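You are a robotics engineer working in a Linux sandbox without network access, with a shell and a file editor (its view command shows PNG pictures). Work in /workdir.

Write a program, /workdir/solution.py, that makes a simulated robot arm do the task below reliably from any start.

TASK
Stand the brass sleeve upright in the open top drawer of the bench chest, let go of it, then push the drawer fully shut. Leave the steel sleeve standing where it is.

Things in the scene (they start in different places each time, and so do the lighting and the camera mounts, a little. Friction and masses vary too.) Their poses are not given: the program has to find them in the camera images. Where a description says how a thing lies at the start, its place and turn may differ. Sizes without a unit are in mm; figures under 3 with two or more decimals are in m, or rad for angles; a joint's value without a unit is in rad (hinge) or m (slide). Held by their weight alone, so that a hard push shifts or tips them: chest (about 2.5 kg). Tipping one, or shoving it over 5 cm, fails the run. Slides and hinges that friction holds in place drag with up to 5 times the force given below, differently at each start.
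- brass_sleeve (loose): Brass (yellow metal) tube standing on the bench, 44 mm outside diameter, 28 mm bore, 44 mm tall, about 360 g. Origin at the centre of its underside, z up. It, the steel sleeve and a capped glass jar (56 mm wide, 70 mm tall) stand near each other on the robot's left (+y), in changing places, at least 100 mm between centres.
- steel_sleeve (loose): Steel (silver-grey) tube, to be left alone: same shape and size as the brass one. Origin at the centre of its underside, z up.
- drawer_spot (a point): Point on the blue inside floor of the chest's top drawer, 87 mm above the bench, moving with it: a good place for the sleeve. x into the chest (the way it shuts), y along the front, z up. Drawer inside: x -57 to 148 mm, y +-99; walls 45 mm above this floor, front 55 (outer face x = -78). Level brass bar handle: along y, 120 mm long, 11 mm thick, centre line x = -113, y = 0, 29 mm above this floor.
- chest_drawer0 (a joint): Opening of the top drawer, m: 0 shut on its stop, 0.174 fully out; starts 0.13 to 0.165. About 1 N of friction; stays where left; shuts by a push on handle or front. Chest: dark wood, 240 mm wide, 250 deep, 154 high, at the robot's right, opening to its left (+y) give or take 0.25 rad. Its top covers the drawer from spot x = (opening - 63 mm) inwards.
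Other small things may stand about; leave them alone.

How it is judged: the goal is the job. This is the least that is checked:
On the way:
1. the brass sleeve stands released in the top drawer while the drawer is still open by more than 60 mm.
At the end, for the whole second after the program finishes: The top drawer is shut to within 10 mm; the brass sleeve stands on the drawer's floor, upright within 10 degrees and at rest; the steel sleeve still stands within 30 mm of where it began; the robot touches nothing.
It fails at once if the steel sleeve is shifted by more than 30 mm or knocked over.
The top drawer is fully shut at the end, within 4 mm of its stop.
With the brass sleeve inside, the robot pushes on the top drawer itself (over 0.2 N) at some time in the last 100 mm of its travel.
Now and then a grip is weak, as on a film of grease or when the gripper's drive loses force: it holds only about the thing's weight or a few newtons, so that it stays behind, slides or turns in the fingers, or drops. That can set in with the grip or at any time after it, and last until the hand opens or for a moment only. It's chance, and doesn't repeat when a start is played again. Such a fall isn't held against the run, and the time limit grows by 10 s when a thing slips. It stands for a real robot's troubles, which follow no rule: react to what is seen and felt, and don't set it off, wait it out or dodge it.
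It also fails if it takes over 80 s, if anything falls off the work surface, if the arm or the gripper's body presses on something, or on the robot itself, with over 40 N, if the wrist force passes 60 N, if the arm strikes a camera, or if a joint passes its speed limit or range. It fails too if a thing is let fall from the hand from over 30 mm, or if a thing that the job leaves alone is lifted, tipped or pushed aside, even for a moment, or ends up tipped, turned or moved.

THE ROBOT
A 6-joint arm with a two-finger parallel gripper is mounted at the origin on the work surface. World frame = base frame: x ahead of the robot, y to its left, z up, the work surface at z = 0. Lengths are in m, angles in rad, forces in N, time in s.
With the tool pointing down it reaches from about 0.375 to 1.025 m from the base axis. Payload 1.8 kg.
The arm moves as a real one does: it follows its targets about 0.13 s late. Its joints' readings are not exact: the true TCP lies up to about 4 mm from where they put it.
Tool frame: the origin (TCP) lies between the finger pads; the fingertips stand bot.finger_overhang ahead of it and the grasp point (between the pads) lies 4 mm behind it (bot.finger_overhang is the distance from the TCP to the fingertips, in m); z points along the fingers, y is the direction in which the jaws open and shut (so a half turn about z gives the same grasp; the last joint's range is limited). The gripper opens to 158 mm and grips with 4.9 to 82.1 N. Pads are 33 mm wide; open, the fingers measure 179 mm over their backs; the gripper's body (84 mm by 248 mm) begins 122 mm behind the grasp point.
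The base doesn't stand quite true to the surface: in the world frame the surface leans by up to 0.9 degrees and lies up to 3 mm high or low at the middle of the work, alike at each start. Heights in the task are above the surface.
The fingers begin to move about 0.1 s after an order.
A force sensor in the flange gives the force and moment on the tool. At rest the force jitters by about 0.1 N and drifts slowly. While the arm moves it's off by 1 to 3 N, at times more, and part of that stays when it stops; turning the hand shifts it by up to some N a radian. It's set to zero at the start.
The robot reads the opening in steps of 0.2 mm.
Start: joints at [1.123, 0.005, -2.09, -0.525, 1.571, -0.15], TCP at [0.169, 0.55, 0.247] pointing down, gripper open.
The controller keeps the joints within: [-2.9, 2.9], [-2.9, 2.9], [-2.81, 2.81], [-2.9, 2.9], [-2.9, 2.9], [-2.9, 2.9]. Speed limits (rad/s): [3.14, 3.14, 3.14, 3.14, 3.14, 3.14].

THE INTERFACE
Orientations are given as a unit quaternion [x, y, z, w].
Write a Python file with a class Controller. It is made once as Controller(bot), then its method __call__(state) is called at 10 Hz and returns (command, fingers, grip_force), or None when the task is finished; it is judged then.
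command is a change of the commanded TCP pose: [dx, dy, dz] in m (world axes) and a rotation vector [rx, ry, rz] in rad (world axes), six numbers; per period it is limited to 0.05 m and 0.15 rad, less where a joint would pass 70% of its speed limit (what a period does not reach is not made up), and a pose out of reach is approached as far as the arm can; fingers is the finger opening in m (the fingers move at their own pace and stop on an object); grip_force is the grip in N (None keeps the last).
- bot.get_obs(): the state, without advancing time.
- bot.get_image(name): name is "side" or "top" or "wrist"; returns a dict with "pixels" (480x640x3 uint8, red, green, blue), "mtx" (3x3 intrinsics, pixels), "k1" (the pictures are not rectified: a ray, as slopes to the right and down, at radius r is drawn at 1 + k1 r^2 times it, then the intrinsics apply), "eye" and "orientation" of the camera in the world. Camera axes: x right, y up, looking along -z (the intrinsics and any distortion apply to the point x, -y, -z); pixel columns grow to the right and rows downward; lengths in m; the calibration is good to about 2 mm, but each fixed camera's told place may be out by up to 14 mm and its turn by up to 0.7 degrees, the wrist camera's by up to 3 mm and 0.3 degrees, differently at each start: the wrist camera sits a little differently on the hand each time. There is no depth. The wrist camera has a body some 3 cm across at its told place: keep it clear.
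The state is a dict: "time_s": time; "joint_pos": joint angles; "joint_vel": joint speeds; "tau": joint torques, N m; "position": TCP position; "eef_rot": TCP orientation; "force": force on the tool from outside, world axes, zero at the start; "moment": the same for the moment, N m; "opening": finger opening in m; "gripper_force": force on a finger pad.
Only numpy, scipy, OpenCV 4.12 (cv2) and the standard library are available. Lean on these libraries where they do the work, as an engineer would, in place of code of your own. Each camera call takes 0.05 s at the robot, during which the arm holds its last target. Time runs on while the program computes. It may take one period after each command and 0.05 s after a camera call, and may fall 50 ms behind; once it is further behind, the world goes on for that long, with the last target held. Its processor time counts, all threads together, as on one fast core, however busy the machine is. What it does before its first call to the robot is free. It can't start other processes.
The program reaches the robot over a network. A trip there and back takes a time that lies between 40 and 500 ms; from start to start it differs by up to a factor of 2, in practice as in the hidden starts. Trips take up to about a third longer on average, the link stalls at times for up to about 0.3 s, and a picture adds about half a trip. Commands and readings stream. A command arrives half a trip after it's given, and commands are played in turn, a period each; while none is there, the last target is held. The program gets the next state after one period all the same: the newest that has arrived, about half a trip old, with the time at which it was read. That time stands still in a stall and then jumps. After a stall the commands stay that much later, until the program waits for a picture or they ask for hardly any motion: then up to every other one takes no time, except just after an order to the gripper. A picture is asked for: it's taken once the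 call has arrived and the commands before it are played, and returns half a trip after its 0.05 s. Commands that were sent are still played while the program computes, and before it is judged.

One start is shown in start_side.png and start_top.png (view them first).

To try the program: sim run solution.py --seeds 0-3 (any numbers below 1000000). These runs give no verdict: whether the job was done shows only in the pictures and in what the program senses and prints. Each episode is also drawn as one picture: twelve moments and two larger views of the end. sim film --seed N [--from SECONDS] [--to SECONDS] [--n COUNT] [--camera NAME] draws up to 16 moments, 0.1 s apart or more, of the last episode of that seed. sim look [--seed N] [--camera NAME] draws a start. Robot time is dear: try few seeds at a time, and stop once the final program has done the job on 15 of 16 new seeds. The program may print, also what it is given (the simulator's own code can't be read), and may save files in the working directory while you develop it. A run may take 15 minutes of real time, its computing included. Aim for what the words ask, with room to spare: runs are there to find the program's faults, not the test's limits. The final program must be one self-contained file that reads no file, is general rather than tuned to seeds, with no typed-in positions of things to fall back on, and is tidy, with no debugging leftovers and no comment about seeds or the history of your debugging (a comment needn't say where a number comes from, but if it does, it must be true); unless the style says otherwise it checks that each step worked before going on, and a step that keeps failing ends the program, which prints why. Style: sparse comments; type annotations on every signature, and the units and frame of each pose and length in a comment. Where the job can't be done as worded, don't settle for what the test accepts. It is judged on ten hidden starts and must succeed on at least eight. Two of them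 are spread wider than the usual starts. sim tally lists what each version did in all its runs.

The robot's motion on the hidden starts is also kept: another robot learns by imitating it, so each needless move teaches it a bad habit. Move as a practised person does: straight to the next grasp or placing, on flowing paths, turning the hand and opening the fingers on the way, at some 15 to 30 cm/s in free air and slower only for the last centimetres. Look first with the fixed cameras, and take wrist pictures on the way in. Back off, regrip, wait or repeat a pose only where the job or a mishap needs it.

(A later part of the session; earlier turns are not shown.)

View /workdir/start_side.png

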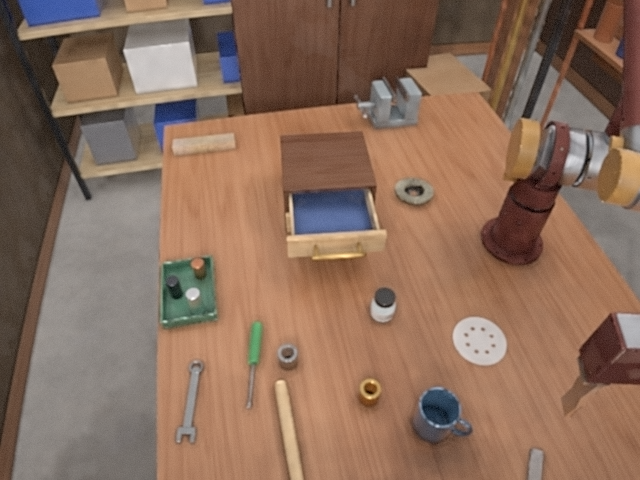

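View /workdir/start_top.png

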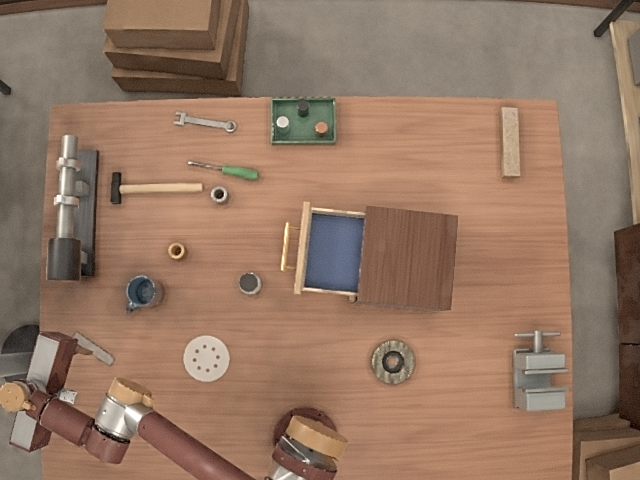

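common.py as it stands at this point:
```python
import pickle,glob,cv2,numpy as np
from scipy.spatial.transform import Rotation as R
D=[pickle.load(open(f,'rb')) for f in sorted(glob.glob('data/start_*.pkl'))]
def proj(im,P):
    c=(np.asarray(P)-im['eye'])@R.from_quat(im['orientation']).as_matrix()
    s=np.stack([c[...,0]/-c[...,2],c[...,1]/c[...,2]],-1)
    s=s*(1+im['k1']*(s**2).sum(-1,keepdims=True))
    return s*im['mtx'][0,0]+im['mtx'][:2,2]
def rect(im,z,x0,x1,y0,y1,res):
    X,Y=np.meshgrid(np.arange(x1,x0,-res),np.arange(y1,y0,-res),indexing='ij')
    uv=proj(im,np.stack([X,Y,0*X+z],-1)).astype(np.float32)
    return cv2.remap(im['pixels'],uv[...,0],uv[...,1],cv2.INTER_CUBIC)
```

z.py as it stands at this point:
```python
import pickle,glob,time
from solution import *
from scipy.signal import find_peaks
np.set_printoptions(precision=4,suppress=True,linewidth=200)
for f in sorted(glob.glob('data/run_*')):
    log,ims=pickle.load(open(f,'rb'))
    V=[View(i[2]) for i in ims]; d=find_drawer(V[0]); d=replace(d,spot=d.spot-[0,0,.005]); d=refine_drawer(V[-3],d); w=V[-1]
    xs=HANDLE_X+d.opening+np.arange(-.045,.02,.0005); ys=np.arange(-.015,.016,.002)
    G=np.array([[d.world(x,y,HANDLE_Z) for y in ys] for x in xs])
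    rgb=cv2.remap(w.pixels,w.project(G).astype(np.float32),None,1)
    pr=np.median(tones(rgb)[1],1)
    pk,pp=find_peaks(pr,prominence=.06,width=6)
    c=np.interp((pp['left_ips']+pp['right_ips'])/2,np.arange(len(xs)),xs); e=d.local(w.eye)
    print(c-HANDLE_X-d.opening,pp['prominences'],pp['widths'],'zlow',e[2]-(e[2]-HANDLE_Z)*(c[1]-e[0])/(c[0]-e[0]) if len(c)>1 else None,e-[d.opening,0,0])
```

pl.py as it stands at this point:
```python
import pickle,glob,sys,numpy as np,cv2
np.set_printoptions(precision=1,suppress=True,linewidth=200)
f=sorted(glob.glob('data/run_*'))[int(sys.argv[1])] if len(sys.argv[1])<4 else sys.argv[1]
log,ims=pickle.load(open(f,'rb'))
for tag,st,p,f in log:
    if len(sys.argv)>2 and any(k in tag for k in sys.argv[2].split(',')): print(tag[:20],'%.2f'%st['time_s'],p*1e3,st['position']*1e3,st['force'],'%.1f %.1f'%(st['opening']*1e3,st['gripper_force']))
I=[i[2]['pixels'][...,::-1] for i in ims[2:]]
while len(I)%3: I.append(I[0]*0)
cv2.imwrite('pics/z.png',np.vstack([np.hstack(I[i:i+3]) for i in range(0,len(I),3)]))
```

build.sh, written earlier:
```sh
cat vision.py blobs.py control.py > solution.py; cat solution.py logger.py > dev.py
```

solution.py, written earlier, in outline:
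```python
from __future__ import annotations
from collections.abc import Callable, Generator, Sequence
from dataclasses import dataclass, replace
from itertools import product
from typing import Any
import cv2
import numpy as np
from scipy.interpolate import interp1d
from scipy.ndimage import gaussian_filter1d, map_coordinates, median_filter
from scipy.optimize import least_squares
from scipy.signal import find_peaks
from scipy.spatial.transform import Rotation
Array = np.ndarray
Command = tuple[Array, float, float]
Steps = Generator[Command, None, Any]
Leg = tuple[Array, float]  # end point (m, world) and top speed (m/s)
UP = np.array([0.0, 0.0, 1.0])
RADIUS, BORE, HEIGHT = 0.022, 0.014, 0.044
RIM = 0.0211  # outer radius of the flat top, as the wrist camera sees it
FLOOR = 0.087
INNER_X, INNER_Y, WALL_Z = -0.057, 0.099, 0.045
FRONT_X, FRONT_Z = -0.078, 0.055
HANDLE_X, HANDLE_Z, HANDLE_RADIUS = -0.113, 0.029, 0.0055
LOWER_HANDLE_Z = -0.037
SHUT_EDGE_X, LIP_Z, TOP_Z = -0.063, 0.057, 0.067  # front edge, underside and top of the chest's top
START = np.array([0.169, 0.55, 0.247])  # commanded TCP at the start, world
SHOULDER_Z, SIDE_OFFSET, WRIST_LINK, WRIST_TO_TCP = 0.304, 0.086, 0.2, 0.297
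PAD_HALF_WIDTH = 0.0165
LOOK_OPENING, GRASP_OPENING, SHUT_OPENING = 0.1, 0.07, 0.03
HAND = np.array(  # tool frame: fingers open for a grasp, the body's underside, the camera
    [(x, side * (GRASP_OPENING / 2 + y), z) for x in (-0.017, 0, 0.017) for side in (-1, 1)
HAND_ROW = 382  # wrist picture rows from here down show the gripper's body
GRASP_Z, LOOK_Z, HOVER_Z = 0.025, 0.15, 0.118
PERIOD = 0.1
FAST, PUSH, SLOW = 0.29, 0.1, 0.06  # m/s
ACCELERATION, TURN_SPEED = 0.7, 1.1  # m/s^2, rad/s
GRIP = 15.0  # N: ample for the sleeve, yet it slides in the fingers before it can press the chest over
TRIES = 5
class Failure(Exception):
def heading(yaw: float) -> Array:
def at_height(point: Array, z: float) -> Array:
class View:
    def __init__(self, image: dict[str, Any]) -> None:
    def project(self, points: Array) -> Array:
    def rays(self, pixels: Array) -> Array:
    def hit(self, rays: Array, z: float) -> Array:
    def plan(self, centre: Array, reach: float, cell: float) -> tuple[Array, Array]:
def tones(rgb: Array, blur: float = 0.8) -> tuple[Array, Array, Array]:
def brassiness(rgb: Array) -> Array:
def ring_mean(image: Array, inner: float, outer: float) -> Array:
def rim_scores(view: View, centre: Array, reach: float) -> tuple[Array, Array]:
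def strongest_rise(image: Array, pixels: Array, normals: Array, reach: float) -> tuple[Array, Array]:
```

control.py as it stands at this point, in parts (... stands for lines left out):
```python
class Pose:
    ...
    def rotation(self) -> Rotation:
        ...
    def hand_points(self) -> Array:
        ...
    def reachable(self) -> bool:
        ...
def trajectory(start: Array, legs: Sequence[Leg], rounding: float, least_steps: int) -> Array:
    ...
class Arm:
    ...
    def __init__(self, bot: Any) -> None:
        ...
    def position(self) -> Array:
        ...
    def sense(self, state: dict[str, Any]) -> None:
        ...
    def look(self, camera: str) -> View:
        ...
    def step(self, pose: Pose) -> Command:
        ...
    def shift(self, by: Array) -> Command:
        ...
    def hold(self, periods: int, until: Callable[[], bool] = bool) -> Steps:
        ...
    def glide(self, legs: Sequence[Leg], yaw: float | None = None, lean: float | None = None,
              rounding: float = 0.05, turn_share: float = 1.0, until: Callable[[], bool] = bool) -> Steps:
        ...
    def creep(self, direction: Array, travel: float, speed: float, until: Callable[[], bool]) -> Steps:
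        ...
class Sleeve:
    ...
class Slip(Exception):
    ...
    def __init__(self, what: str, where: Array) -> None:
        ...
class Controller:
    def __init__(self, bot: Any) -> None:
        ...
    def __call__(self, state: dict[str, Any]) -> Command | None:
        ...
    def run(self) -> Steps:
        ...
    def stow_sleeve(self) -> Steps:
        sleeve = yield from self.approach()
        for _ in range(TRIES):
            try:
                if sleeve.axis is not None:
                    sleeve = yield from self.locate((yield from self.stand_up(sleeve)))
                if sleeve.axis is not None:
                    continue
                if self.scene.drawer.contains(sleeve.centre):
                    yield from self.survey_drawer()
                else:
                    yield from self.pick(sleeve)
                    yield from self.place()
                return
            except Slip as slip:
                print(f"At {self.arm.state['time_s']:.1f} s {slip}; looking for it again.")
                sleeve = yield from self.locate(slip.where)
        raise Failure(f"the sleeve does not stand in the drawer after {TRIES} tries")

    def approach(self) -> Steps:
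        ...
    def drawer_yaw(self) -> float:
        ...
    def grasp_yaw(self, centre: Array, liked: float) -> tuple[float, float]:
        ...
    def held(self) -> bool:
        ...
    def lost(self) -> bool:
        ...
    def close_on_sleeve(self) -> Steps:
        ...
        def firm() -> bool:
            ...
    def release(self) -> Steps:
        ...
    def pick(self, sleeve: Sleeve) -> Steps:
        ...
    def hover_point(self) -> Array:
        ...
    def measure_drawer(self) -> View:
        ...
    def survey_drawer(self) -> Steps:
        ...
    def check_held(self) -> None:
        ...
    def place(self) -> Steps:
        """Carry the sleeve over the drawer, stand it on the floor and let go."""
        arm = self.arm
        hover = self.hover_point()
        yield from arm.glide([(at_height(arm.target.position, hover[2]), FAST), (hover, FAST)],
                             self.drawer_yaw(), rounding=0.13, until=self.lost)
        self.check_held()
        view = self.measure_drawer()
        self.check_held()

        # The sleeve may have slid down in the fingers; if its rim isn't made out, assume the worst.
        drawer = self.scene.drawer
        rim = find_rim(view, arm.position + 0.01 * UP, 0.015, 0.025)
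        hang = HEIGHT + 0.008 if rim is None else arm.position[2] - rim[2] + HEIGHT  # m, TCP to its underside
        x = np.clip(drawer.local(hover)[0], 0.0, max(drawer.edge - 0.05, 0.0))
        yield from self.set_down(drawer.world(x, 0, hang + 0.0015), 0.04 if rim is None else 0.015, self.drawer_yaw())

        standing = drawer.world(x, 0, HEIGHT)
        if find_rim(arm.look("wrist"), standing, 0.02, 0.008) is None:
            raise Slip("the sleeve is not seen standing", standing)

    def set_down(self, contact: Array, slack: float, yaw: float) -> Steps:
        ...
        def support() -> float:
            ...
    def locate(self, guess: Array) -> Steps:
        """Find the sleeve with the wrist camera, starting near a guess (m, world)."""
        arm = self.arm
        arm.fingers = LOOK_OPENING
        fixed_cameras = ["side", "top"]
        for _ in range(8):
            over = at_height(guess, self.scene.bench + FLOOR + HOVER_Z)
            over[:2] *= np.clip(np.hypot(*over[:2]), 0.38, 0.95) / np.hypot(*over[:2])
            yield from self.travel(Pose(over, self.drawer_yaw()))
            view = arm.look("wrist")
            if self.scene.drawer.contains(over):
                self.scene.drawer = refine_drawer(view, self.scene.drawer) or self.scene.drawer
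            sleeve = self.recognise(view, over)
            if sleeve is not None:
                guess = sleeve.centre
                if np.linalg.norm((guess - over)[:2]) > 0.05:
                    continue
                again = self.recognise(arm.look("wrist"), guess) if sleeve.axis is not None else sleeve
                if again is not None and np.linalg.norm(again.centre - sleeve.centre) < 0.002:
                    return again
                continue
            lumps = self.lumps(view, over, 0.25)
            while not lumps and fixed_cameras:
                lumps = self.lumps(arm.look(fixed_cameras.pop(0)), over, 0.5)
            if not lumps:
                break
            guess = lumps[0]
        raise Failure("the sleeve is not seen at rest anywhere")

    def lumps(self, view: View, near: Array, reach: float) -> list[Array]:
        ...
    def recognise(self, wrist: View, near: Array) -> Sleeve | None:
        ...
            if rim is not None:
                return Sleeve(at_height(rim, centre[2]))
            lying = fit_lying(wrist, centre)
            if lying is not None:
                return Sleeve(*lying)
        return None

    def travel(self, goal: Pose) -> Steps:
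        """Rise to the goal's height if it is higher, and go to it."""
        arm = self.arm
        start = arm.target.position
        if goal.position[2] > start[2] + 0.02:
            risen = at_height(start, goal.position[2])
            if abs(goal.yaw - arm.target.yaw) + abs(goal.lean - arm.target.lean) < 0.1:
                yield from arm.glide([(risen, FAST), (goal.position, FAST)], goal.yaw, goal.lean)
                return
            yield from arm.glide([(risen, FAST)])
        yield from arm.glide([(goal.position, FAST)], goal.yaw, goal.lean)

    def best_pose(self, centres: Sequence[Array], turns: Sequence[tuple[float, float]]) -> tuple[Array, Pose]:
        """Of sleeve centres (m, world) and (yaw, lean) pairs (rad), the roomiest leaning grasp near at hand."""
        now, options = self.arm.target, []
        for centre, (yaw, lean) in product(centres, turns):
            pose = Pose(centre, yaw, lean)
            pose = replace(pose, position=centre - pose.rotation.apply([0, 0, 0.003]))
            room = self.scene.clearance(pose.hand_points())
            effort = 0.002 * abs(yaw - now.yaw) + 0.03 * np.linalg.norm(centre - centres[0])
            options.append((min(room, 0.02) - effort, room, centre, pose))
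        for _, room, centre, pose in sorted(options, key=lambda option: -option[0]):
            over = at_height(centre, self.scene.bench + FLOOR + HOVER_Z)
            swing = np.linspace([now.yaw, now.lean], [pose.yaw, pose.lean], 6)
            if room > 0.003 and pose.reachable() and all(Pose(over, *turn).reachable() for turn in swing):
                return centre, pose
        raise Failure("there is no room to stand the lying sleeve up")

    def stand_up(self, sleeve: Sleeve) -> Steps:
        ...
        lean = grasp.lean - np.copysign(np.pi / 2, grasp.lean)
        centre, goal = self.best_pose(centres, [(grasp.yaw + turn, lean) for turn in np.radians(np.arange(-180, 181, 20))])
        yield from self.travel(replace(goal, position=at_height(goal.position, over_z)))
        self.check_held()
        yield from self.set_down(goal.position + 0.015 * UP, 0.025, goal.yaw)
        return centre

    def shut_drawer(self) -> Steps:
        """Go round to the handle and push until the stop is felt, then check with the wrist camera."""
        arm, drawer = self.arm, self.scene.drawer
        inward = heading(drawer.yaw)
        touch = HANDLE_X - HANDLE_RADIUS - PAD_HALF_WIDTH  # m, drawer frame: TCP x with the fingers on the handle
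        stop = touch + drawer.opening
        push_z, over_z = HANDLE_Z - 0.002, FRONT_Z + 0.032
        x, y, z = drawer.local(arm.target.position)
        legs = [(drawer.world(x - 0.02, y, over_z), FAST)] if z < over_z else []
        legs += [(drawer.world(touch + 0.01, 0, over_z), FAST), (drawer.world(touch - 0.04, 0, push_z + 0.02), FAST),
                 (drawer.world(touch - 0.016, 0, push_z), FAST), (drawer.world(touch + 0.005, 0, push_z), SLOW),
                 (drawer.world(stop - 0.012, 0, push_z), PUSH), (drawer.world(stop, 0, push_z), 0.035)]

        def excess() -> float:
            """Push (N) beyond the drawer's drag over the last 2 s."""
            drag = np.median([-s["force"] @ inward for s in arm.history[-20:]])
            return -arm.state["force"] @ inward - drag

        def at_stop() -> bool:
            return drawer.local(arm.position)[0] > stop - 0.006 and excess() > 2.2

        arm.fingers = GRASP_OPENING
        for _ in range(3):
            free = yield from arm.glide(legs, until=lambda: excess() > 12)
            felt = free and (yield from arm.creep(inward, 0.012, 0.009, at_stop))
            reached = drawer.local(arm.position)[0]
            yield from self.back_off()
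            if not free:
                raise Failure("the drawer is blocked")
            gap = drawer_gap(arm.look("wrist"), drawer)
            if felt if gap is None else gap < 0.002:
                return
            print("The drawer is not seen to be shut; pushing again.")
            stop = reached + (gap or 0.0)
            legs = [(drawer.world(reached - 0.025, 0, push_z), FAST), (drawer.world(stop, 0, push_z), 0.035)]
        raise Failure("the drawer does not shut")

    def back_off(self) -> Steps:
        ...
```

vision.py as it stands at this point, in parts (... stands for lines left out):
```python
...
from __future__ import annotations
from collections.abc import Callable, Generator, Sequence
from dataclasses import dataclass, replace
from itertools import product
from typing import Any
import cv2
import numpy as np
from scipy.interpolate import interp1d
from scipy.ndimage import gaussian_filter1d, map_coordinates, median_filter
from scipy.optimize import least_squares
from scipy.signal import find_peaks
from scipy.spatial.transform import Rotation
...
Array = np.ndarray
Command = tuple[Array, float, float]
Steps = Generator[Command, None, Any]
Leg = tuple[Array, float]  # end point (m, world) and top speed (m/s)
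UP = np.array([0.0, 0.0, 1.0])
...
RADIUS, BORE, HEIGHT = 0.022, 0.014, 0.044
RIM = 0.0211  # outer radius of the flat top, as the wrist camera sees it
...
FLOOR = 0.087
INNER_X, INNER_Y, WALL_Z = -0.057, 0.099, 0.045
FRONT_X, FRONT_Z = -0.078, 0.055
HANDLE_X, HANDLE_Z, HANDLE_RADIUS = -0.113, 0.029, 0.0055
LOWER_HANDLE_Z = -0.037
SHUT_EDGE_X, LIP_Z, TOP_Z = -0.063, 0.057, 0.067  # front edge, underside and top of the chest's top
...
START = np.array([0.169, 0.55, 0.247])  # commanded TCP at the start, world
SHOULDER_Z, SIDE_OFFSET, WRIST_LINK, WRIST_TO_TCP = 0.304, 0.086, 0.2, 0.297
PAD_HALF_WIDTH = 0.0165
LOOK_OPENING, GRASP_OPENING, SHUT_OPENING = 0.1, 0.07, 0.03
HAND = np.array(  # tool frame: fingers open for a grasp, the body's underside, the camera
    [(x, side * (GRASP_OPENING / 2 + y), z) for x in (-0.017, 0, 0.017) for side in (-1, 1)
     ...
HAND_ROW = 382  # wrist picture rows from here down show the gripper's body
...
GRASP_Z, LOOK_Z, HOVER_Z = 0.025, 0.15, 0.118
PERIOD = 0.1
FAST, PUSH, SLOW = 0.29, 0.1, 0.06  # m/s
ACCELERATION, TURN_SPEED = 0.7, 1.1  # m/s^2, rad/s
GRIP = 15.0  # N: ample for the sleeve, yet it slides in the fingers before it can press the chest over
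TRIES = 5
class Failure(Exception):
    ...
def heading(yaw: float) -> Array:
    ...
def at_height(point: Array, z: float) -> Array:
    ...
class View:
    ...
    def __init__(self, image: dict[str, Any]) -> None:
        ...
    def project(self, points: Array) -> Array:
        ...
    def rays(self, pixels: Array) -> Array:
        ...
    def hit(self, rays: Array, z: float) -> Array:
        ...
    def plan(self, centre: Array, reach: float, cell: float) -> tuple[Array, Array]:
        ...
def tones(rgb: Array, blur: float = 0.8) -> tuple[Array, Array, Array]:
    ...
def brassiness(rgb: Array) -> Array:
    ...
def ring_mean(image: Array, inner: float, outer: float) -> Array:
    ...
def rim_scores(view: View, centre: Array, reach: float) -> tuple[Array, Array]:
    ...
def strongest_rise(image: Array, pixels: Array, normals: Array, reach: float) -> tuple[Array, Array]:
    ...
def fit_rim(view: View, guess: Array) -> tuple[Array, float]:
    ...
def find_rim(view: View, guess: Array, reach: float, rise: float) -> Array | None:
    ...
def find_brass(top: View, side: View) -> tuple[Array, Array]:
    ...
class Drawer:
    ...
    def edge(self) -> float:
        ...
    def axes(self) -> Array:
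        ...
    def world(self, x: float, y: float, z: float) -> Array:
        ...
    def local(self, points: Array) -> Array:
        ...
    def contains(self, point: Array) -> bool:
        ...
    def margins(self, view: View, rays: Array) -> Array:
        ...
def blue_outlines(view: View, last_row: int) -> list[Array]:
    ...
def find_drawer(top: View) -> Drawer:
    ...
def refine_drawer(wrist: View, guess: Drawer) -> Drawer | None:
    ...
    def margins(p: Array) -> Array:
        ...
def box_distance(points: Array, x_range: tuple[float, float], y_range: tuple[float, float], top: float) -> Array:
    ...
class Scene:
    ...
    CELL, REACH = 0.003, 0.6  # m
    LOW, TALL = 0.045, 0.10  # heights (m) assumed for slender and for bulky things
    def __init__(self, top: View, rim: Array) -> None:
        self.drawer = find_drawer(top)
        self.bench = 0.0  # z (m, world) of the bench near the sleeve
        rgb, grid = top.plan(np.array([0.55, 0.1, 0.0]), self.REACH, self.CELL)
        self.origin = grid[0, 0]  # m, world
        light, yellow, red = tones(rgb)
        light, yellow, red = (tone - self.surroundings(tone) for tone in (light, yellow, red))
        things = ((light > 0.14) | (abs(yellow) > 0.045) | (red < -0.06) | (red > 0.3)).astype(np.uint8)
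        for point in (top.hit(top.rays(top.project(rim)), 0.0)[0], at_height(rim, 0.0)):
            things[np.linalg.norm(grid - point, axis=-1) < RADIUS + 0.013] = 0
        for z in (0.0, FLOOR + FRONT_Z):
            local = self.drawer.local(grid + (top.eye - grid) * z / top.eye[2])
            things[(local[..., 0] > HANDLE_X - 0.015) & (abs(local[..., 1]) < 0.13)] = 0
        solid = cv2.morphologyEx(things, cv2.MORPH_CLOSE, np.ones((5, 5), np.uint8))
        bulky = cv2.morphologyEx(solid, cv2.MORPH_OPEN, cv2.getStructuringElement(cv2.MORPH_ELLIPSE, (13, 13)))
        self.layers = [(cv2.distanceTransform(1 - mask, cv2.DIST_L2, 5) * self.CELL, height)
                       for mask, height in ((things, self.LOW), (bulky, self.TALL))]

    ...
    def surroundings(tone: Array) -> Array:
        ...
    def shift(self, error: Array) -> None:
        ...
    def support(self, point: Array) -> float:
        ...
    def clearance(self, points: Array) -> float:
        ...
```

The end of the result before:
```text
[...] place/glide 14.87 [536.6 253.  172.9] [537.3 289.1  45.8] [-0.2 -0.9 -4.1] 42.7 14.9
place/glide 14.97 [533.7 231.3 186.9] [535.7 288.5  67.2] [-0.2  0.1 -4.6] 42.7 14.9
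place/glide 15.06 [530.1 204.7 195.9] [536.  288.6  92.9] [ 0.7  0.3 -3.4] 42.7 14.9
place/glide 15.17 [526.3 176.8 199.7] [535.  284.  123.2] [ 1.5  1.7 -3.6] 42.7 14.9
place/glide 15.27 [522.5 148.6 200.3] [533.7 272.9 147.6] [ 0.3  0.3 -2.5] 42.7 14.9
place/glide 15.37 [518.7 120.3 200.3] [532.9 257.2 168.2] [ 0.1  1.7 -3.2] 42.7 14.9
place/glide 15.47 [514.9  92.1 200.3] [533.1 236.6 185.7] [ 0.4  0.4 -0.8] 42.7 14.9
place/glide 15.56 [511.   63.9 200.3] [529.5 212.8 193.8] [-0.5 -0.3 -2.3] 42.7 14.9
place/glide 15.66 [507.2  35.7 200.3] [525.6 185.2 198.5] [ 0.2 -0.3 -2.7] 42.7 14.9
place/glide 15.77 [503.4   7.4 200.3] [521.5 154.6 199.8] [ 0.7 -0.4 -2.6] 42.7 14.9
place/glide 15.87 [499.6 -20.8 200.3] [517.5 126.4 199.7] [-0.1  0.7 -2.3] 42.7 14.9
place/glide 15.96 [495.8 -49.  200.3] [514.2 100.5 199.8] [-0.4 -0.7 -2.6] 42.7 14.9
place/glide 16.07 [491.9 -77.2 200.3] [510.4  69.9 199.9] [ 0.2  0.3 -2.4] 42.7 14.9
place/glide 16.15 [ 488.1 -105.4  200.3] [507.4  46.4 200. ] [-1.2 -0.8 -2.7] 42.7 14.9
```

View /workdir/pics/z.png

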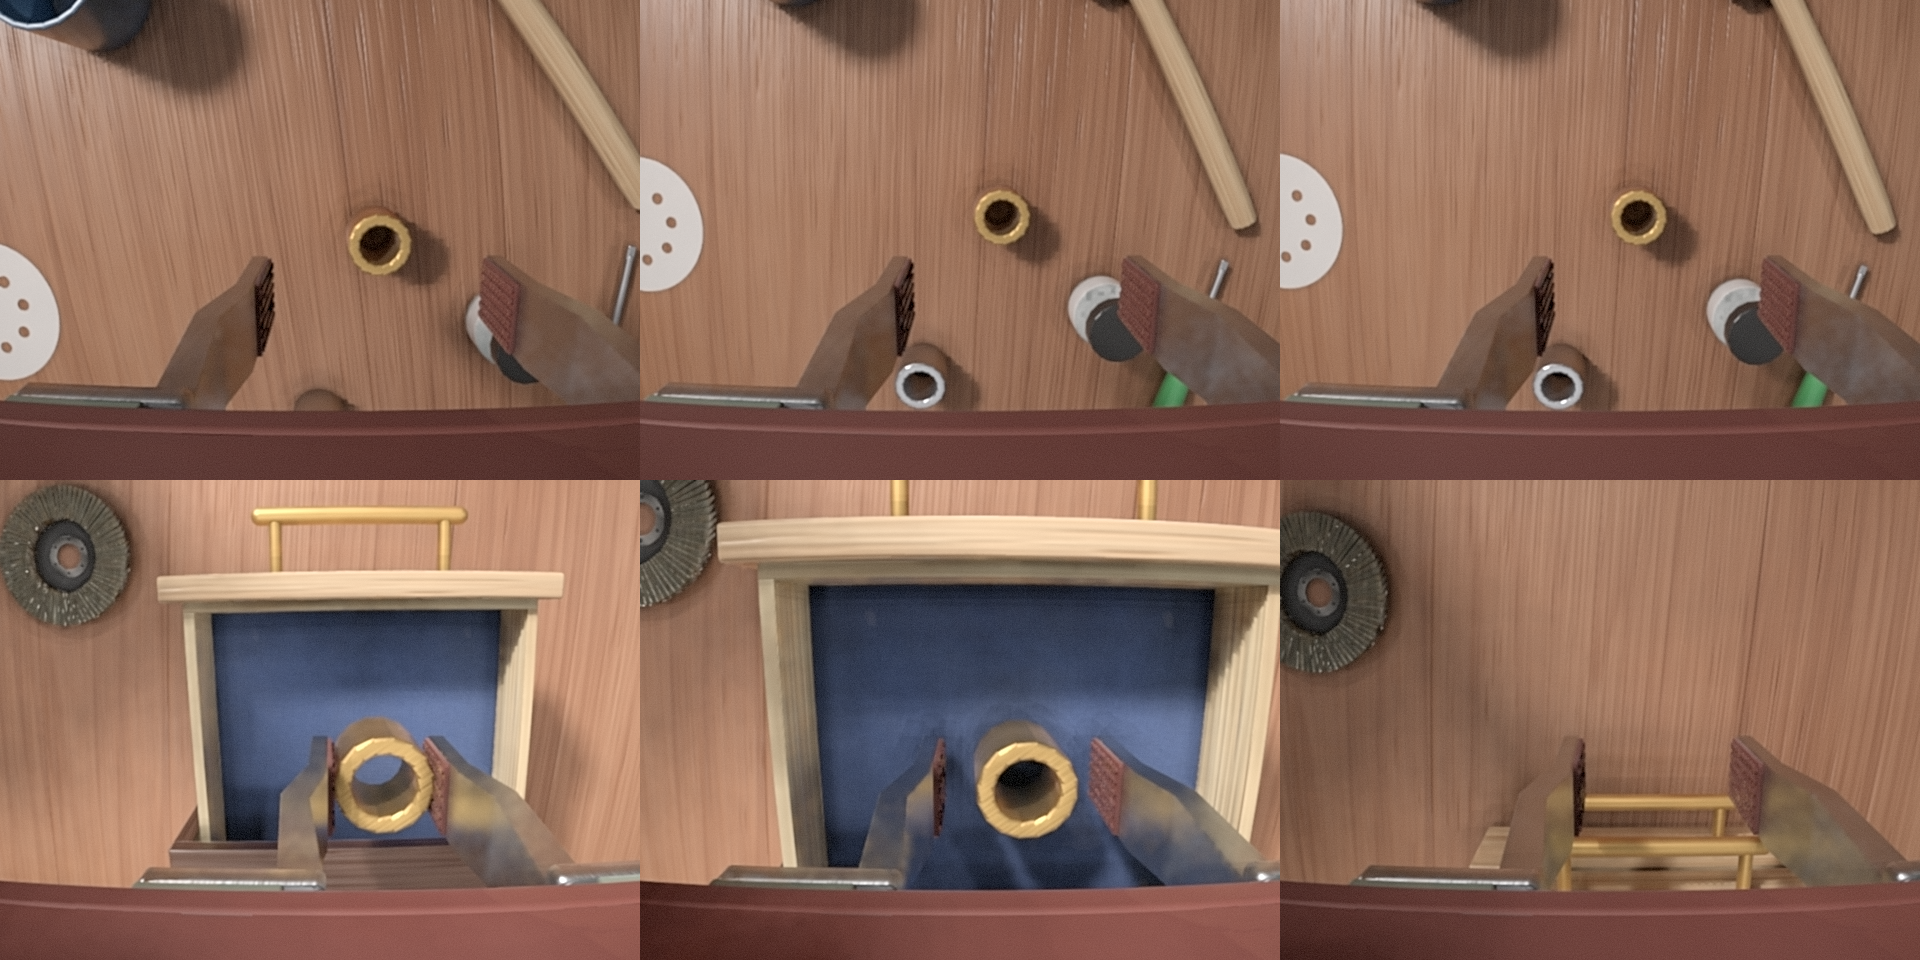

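```bash
cd /workdir; python3 - <<'E'
s=open('control.py').read()
a=s.index("        push_z, over_z ="); b=s.index("        def excess")
s=s[:a]+'''        over_z, start_z = FRONT_Z + 0.032, HANDLE_Z - 0.001
        end_z = start_z - 0.007  # a falling push loads the chest, which slides at little more than the drawer's drag
        x, y, z = drawer.local(arm.target.position)
        legs = [(drawer.world(x - 0.02, y, over_z), FAST)] if z < over_z else []
        legs += [(drawer.world(touch + 0.01, 0, over_z), FAST), (drawer.world(touch - 0.04, 0, start_z + 0.02), FAST),
                 (drawer.world(touch - 0.016, 0, start_z), FAST), (drawer.world(touch + 0.005, 0, start_z), SLOW),
                 (drawer.world(stop - 0.012, 0, end_z), PUSH), (drawer.world(stop - 0.001, 0, end_z), 0.035)]

'''+s[b:]
s=s.replace("inward, 0.012, 0.009,","inward, 0.008, 0.009,").replace("0, push_z)","0, end_z)")
s=s.replace('''            if not free:
                raise Failure("the drawer is blocked")
''','').replace('''            print("The drawer is not seen''','''            if not free:
                raise Failure("the drawer is blocked")
            print("The drawer is not seen''')
s=s.replace("hang + 0.0015","hang + 0.0025")
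open('control.py','w').write(s)
E
sh build.sh; cat > z.py <<'E'
from solution import *
import common,types,time
for k in (5,0,8,13):
    d=common.D[k]; v=View(d['top']); a,b=find_brass(v,View(d['side']))
    c=Controller.__new__(Controller); c.scene=Scene(v,a); c.arm=types.SimpleNamespace(); dr=c.scene.drawer
    print(k,dr)
    for name,p in [('in mid',dr.world(15,0,22)*0+dr.world(.015,0,.022)),('in front',dr.world(-.01,0,.022)),('in back',dr.world(dr.edge-.035,0,.022)),('bench',at_height(a,.022)),('h-60',at_height(dr.world(-.18,0,0),.022)),('h-120',at_height(dr.world(-.24,0,0),.022))]:
        r=''; t=time.time()
        for ax in np.radians(np.arange(0,180,15)):
            c.arm.target=Pose(START,c.drawer_yaw())
            try:
                _,g=c.best_pose([p],list(product(ax+np.pi*np.arange(-2,3),np.radians([45,-45])))); c.arm.target=g
            except Failure: r+='.'; continue
            cs=[dr.world(dr.edge-b,0,.022) for b in (.05,.04,.06)] if dr.contains(p) else [p]+[p+.04*heading(q) for q in np.arange(6)*np.pi/3]
            try: c.best_pose(cs,[(g.yaw+t,-g.lean) for t in np.radians(np.arange(-180,181,20))]); r+='Y'
            except Failure: r+='p'
        print(name,r,'%.2f'%((time.time()-t)/12))
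E
python3 z.py
```

```text
5 Drawer(spot=array([ 0.44316903, -0.23325531,  0.087     ]), yaw=np.float64(-1.5292845985604668), opening=np.float64(0.13351711621107484))
in mid .YY.YYYYY... 0.01
in front .....YYp.... 0.00
in back .....YYY.... 0.00
bench .....Y.YYYYY 0.01
h-60 Y...Y.YY.... 0.01
h-120 YYY......... 0.01
0 Drawer(spot=array([ 0.60137377, -0.26188199,  0.087     ]), yaw=np.float64(-1.8217994109270954), opening=np.float64(0.1577753386533366))
in mid YYYYYYYYY.YY 0.01
in front ..YYYYYYY... 0.01
in back ....YYY..... 0.00
bench .....YYYYY.. 0.01
h-60 ............ 0.00
h-120 ............ 0.00
8 Drawer(spot=array([ 0.43658352, -0.20920013,  0.087     ]), yaw=np.float64(-1.4304421395676234), opening=np.float64(0.16104591785065592))
in mid YYY.YYYYY..Y 0.01
in front ....YYYpYY.. 0.01
in back .....YYYY... 0.00
bench .YYYYYYYYYYY 0.02
h-60 ............ 0.00
h-120 ............ 0.00
13 Drawer(spot=array([ 0.65769758, -0.14119069,  0.087     ]), yaw=np.float64(-1.6894336057441837), opening=np.float64(0.13110473678428186))
in mid .Y.YYYYYY... 0.01
in front .....YY..... 0.00
in back .....YYY.... 0.00
bench .Y.YYYYY.... 0.01
h-60 .Y.....Y.... 0.00
h-120 .......Y.... 0.00
```

```bash
cd /workdir; python3 - <<'E'
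s=open('control.py').read()
a=s.index("    def best_pose"); b=s.index("    def shut_drawer")
s=s[:a]+'''    def best_grasp(self, centres: Sequence[Array], turns: Sequence[tuple[float, float]], now: Pose) -> Pose | None:
        """The roomiest hand pose near at hand, from sleeve centres (m, world) and (yaw, lean) pairs (rad)."""
        options = []
        for centre, (yaw, lean) in product(centres, turns):
            pose = Pose(centre, yaw, lean)
            depth = -0.003 if lean else 0.002  # m: a leaning fingertip's corner must clear the ground
            pose = replace(pose, position=centre + pose.rotation.apply([0, 0, depth]))
            room = self.scene.clearance(pose.hand_points())
            effort = 0.002 * abs(yaw - now.yaw) + 0.03 * np.linalg.norm(centre - centres[0])
            if room > 0.003 and pose.reachable():
                options.append((min(room, 0.02) - effort, pose))
        for _, pose in sorted(options, key=lambda option: -option[0]):
            swing = np.linspace([now.yaw, now.lean], [pose.yaw, pose.lean], 6)
            if all(Pose(self.overhead(pose.position), *turn).reachable() for turn in swing):
                return pose
        return None

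    def plan_righting(self, sleeve: Sleeve) -> tuple[Pose, Pose]:
        """Hand poses to grip the lying sleeve and to set it down: upright, or else lying where there is more room."""
        scene, now = self.scene, self.arm.target
        roomy = scene.roomy_spot() + RADIUS * UP
        half_turns, leans = np.pi * np.arange(-2, 3), np.radians([45, -45])
        grasp = self.best_grasp([sleeve.centre], list(product(sleeve.axis + half_turns, leans)), now)
        goal = None
        if grasp is not None:
            here = sleeve.centre
            if scene.drawer.contains(here):
                here = scene.drawer.world(scene.drawer.edge - 0.05, 0, HEIGHT / 2)
            yaws = grasp.yaw + np.radians(np.arange(-180, 181, 20))
            goal = self.best_grasp([here, roomy], [(yaw, -grasp.lean) for yaw in yaws], grasp)
        if goal is None:
            grasp = self.best_grasp([sleeve.centre], [(sleeve.axis + turn / 2, 0.0) for turn in half_turns], now)
            later = self.best_grasp([roomy], list(product(np.radians(np.arange(0, 180, 15)), leans)), now)
            if grasp is not None and later is not None:
                yaws = grasp.yaw + later.yaw - sleeve.axis + half_turns
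                goal = self.best_grasp([roomy], [(yaw, 0.0) for yaw in yaws], grasp)
        if goal is None:
            raise Failure("there is no room to stand the lying sleeve up")
        return grasp, goal

    def right_sleeve(self, sleeve: Sleeve) -> Steps:
        """Stand the lying sleeve up, or move it to where that can be done; returns where it is (m, world)."""
        arm = self.arm
        grasp, goal = self.plan_righting(sleeve)
        arm.fingers = GRASP_OPENING
        yield from self.travel(grasp)
        yield from arm.glide([(grasp.position + 0.03 * UP, FAST), (grasp.position, SLOW)])
        yield from self.close_on_sleeve()
        yield from self.travel(goal)
        self.check_held()
        yield from self.set_down(goal.position + (0.014 if goal.lean else 0.006) * UP, 0.028, goal.yaw)
        return goal.position

'''+s[b:]
a=s.index("    def travel"); b=s.index("    def best_grasp")
s=s[:a]+'''    def overhead(self, point: Array) -> Array:
        """The point (m, world) at a height that clears everything."""
        return at_height(point, self.scene.bench + FLOOR + HOVER_Z)

    def travel(self, goal: Pose) -> Steps:
        """Go to overhead a pose, rising clear before any large turn."""
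        arm = self.arm
        risen, over = self.overhead(arm.target.position), self.overhead(goal.position)
        legs = [(over, FAST)]
        if risen[2] > arm.target.position[2] + 0.02:
            if abs(goal.yaw - arm.target.yaw) + abs(goal.lean - arm.target.lean) < 0.3:
                legs.insert(0, (risen, FAST))
            else:
                yield from arm.glide([(risen, FAST)])
        yield from arm.glide(legs, goal.yaw, goal.lean)

'''+s[b:]
s=s.replace("over = at_height(guess, self.scene.bench + FLOOR + HOVER_Z)","over = self.overhead(guess)")
s=s.replace("self.stand_up(sleeve)","self.right_sleeve(sleeve)")
open('control.py','w').write(s)
s=open('vision.py').read()
s=s.replace('''        self.bench = 0.0  #''','''        self.home = at_height(rim, 0.0)  # m, world: where the sleeve began
        self.bench = 0.0  #''')
s+='''
    def roomy_spot(self) -> Array:
        """A bare place on the bench (m, world) near where the sleeve began."""
        offsets = np.arange(-0.15, 0.16, 0.03)
        spots = [at_height(self.home + [dx, dy, 0], self.bench) for dx, dy in product(offsets, offsets)]
        return max(spots, key=lambda spot: min(self.clearance(spot[None]), 0.12)
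                   - max(abs(np.hypot(*spot[:2]) - 0.55) - 0.1, 0) - 0.1 * np.linalg.norm(spot - self.home))
'''
open('vision.py','w').write(s)
E
cat > lay.py <<'E'

_Logged=Controller
class Controller(_Logged):
    laid=False
    def pick(s,sleeve):
        if s.laid:
            yield from super().pick(sleeve); return
        s.laid=True; arm=s.arm
        g=s.best_grasp([sleeve.centre],[(y,np.pi/4) for y in np.radians(np.arange(-30,200,20))],arm.target)
        arm.fingers=GRASP_OPENING
        yield from s.travel(g)
        yield from arm.glide([(g.position+.03*UP,FAST),(g.position,SLOW)])
        yield from s.close_on_sleeve()
        d=s.scene.drawer; c=d.world(d.edge-.06,0,.022)
        g=s.best_grasp([c],[(y,-np.pi/4) for y in np.radians(np.arange(0,180,10))],g)
        yield from s.travel(g)
        yield from s.set_down(g.position+.008*UP,.025,g.yaw)
        print('LAID',c,g.yaw%np.pi)
        raise Slip('test',c+np.array([.02,.03,0]))
    def recognise(s,v,near):
        r=super().recognise(v,near); print('  recognise',near,r); return r
E
cat > drop.py <<'E'

_Logged=Controller
class Controller(_Logged):
    n=0
    def __call__(s,st):
        c=super().__call__(st)
        if c is not None and s.log[-1][0]=='place/glide' and s.n>=0:
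            d=s.scene.drawer
            if d.local(s.arm.target.position)[0]>DROPX: s.n+=1
        if c is not None and s.n>0:
            s.n+=1
            if s.n<8: return c[0],.056,c[2]
            s.n=-1
        return c
    def recognise(s,v,near):
        r=super().recognise(v,near); print('  recognise',near,r); return r
E
sh build.sh; cat > z.py <<'E'
from solution import *
import common,types,time
for k in (5,0,8,13):
    d=common.D[k]; v=View(d['top']); a,b=find_brass(v,View(d['side']))
    c=Controller.__new__(Controller); c.scene=Scene(v,a); c.arm=types.SimpleNamespace(); dr=c.scene.drawer
    print(k,c.scene.roomy_spot())
    for name,p in [('in mid',dr.world(.015,0,.022)),('in front',dr.world(-.01,0,.022)),('in back',dr.world(dr.edge-.035,0,.022)),('bench',at_height(a,.022)),('h-40',at_height(dr.world(-.16,0,0),.022)),('h-120',at_height(dr.world(-.24,0,0),.022))]:
        r=''; t=time.time()
        for ax in np.radians(np.arange(0,180,15)):
            c.arm.target=Pose(START,c.drawer_yaw())
            try: g,h=c.plan_righting(Sleeve(p,ax)); r+='Y' if g.lean else 'm'
            except Failure: r+='.'
        print(name,r,'%.2f'%((time.time()-t)/12))
E
python3 z.py; cat dev.py lay.py > laydev.py; sim run laydev.py --seeds 3; python3 pl.py -1; cp pics/z.png pics/z1.png;  (cat dev.py drop.py; echo DROPX=-.27) > dropdev.py; sim run dropdev.py --seeds 5; python3 pl.py -1
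```

View /workdir/pics/z1.png

View /workdir/pics/z.png

```text
5 [0.424 0.274 0.   ]
in mid mYYmYYYYYmmm 0.02
in front mmm.mYYYm.mm 0.01
in back mm...YYY.... 0.01
bench mmmmmYmYYYYY 0.02
h-40 mm..YmYY...m 0.01
h-120 YYYmmmmmmmmm 0.02
0 [0.546 0.144 0.   ]
in mid YYYYYYYYYmYY 0.02
in front mmYYYYYYYmmm 0.02
in back m...YYY...mm 0.01
bench mmmmmYYYYYmm 0.02
h-40 m...mmm...mm 0.01
h-120 mmm..mmmm..m 0.01
8 [0.608 0.114 0.   ]
in mid YYYmYYYYYmmY 0.02
in front mmmmYYYYYYmm 0.02
in back mm...YYYY... 0.01
bench mYYYYYYYYYYY 0.02
h-40 mmm..YYYm..m 0.01
h-120 mmmmmmmmmmmm 0.02
13 [0.628 0.118 0.   ]
in mid mYmYYYYYYmmm 0.01
in front mmmmmYYmmmmm 0.01
in back m....YYY...m 0.01
bench mYmYYYYYmmmm 0.01
h-40 mm..mYmY..mm 0.01
h-120 mmmmmmmYmmmm 0.01
seed 3: ran (9.64 s, 0.14 s of it while the program computed)
  peaks (forces smoothed over 0.04 s; joint_speed as a share of its limit): {'wrist_N': 2.47, 'joint_speed': 0.44}
  printed:
    Traceback (most recent call last):
      File "/workdir/laydev.py", line 928, in __call__
        try: c=super().__call__(st)
               ~~~~~~~~~~~~~~~~^^^^
      File "/workdir/laydev.py", line 586, in __call__
        return next(self.steps, None)
      File "/workdir/laydev.py", line 590, in run
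        yield from self.stow_sleeve()
      File "/workdir/laydev.py", line 607, in stow_sleeve
        yield from self.pick(sleeve)
      File "/workdir/laydev.py", line 967, in pick
        yield from s.travel(g)
      File "/workdir/laydev.py", line 811, in travel
        risen, over = self.overhead(arm.target.position), self.overhead(goal.position)
                                                                        ^^^^^^^^^^^^^
    AttributeError: 'NoneType' object has no attribute 'position'
    
    data/run_1799214399146.pkl
seed 3 drawn, picture: /workdir/pics/film_30_3.png
1 run
seed 5: ran (40.78 s, 0.15 s of it while the program computed)
  peaks (forces smoothed over 0.04 s; joint_speed as a share of its limit): {'wrist_N': 12.12, 'joint_speed': 0.36}
  printed:
    At 7.3 s the sleeve slipped from the fingers; looking for it again.
      recognise [0.6749306  0.02955006 0.19631046] None
      recognise [ 0.57669718 -0.02518734  0.19631046] Sleeve(centre=array([ 0.57843382, -0.02493109,  0.01331046]), axis=3.0892327760299634)
      recognise [ 0.57843382 -0.02493109  0.01331046] Sleeve(centre=array([ 0.57814647, -0.0247489 ,  0.01331046]), axis=0.0)
    contact err mm -7.5, slack 0.028, peak 11.2, hang -48.9 bench -8.7 floor 78.3 open 130.7
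      recognise [0.63236836 0.05991091 0.19631046] Sleeve(centre=array([0.63727254, 0.05686759, 0.01331046]), axis=None)
    contact err mm 1.1, slack 0.015, peak 11.3, hang 23.4 bench -8.7 floor 77.2 open 131.9
    stop err mm 1.8 drag 2.3 now 5.0
    gap mm -0.4
    Done: the brass sleeve stands in the shut drawer.
    data/run_1799214441914.pkl
seed 5 drawn, picture: /workdir/pics/film_31_5.png
1 run
```

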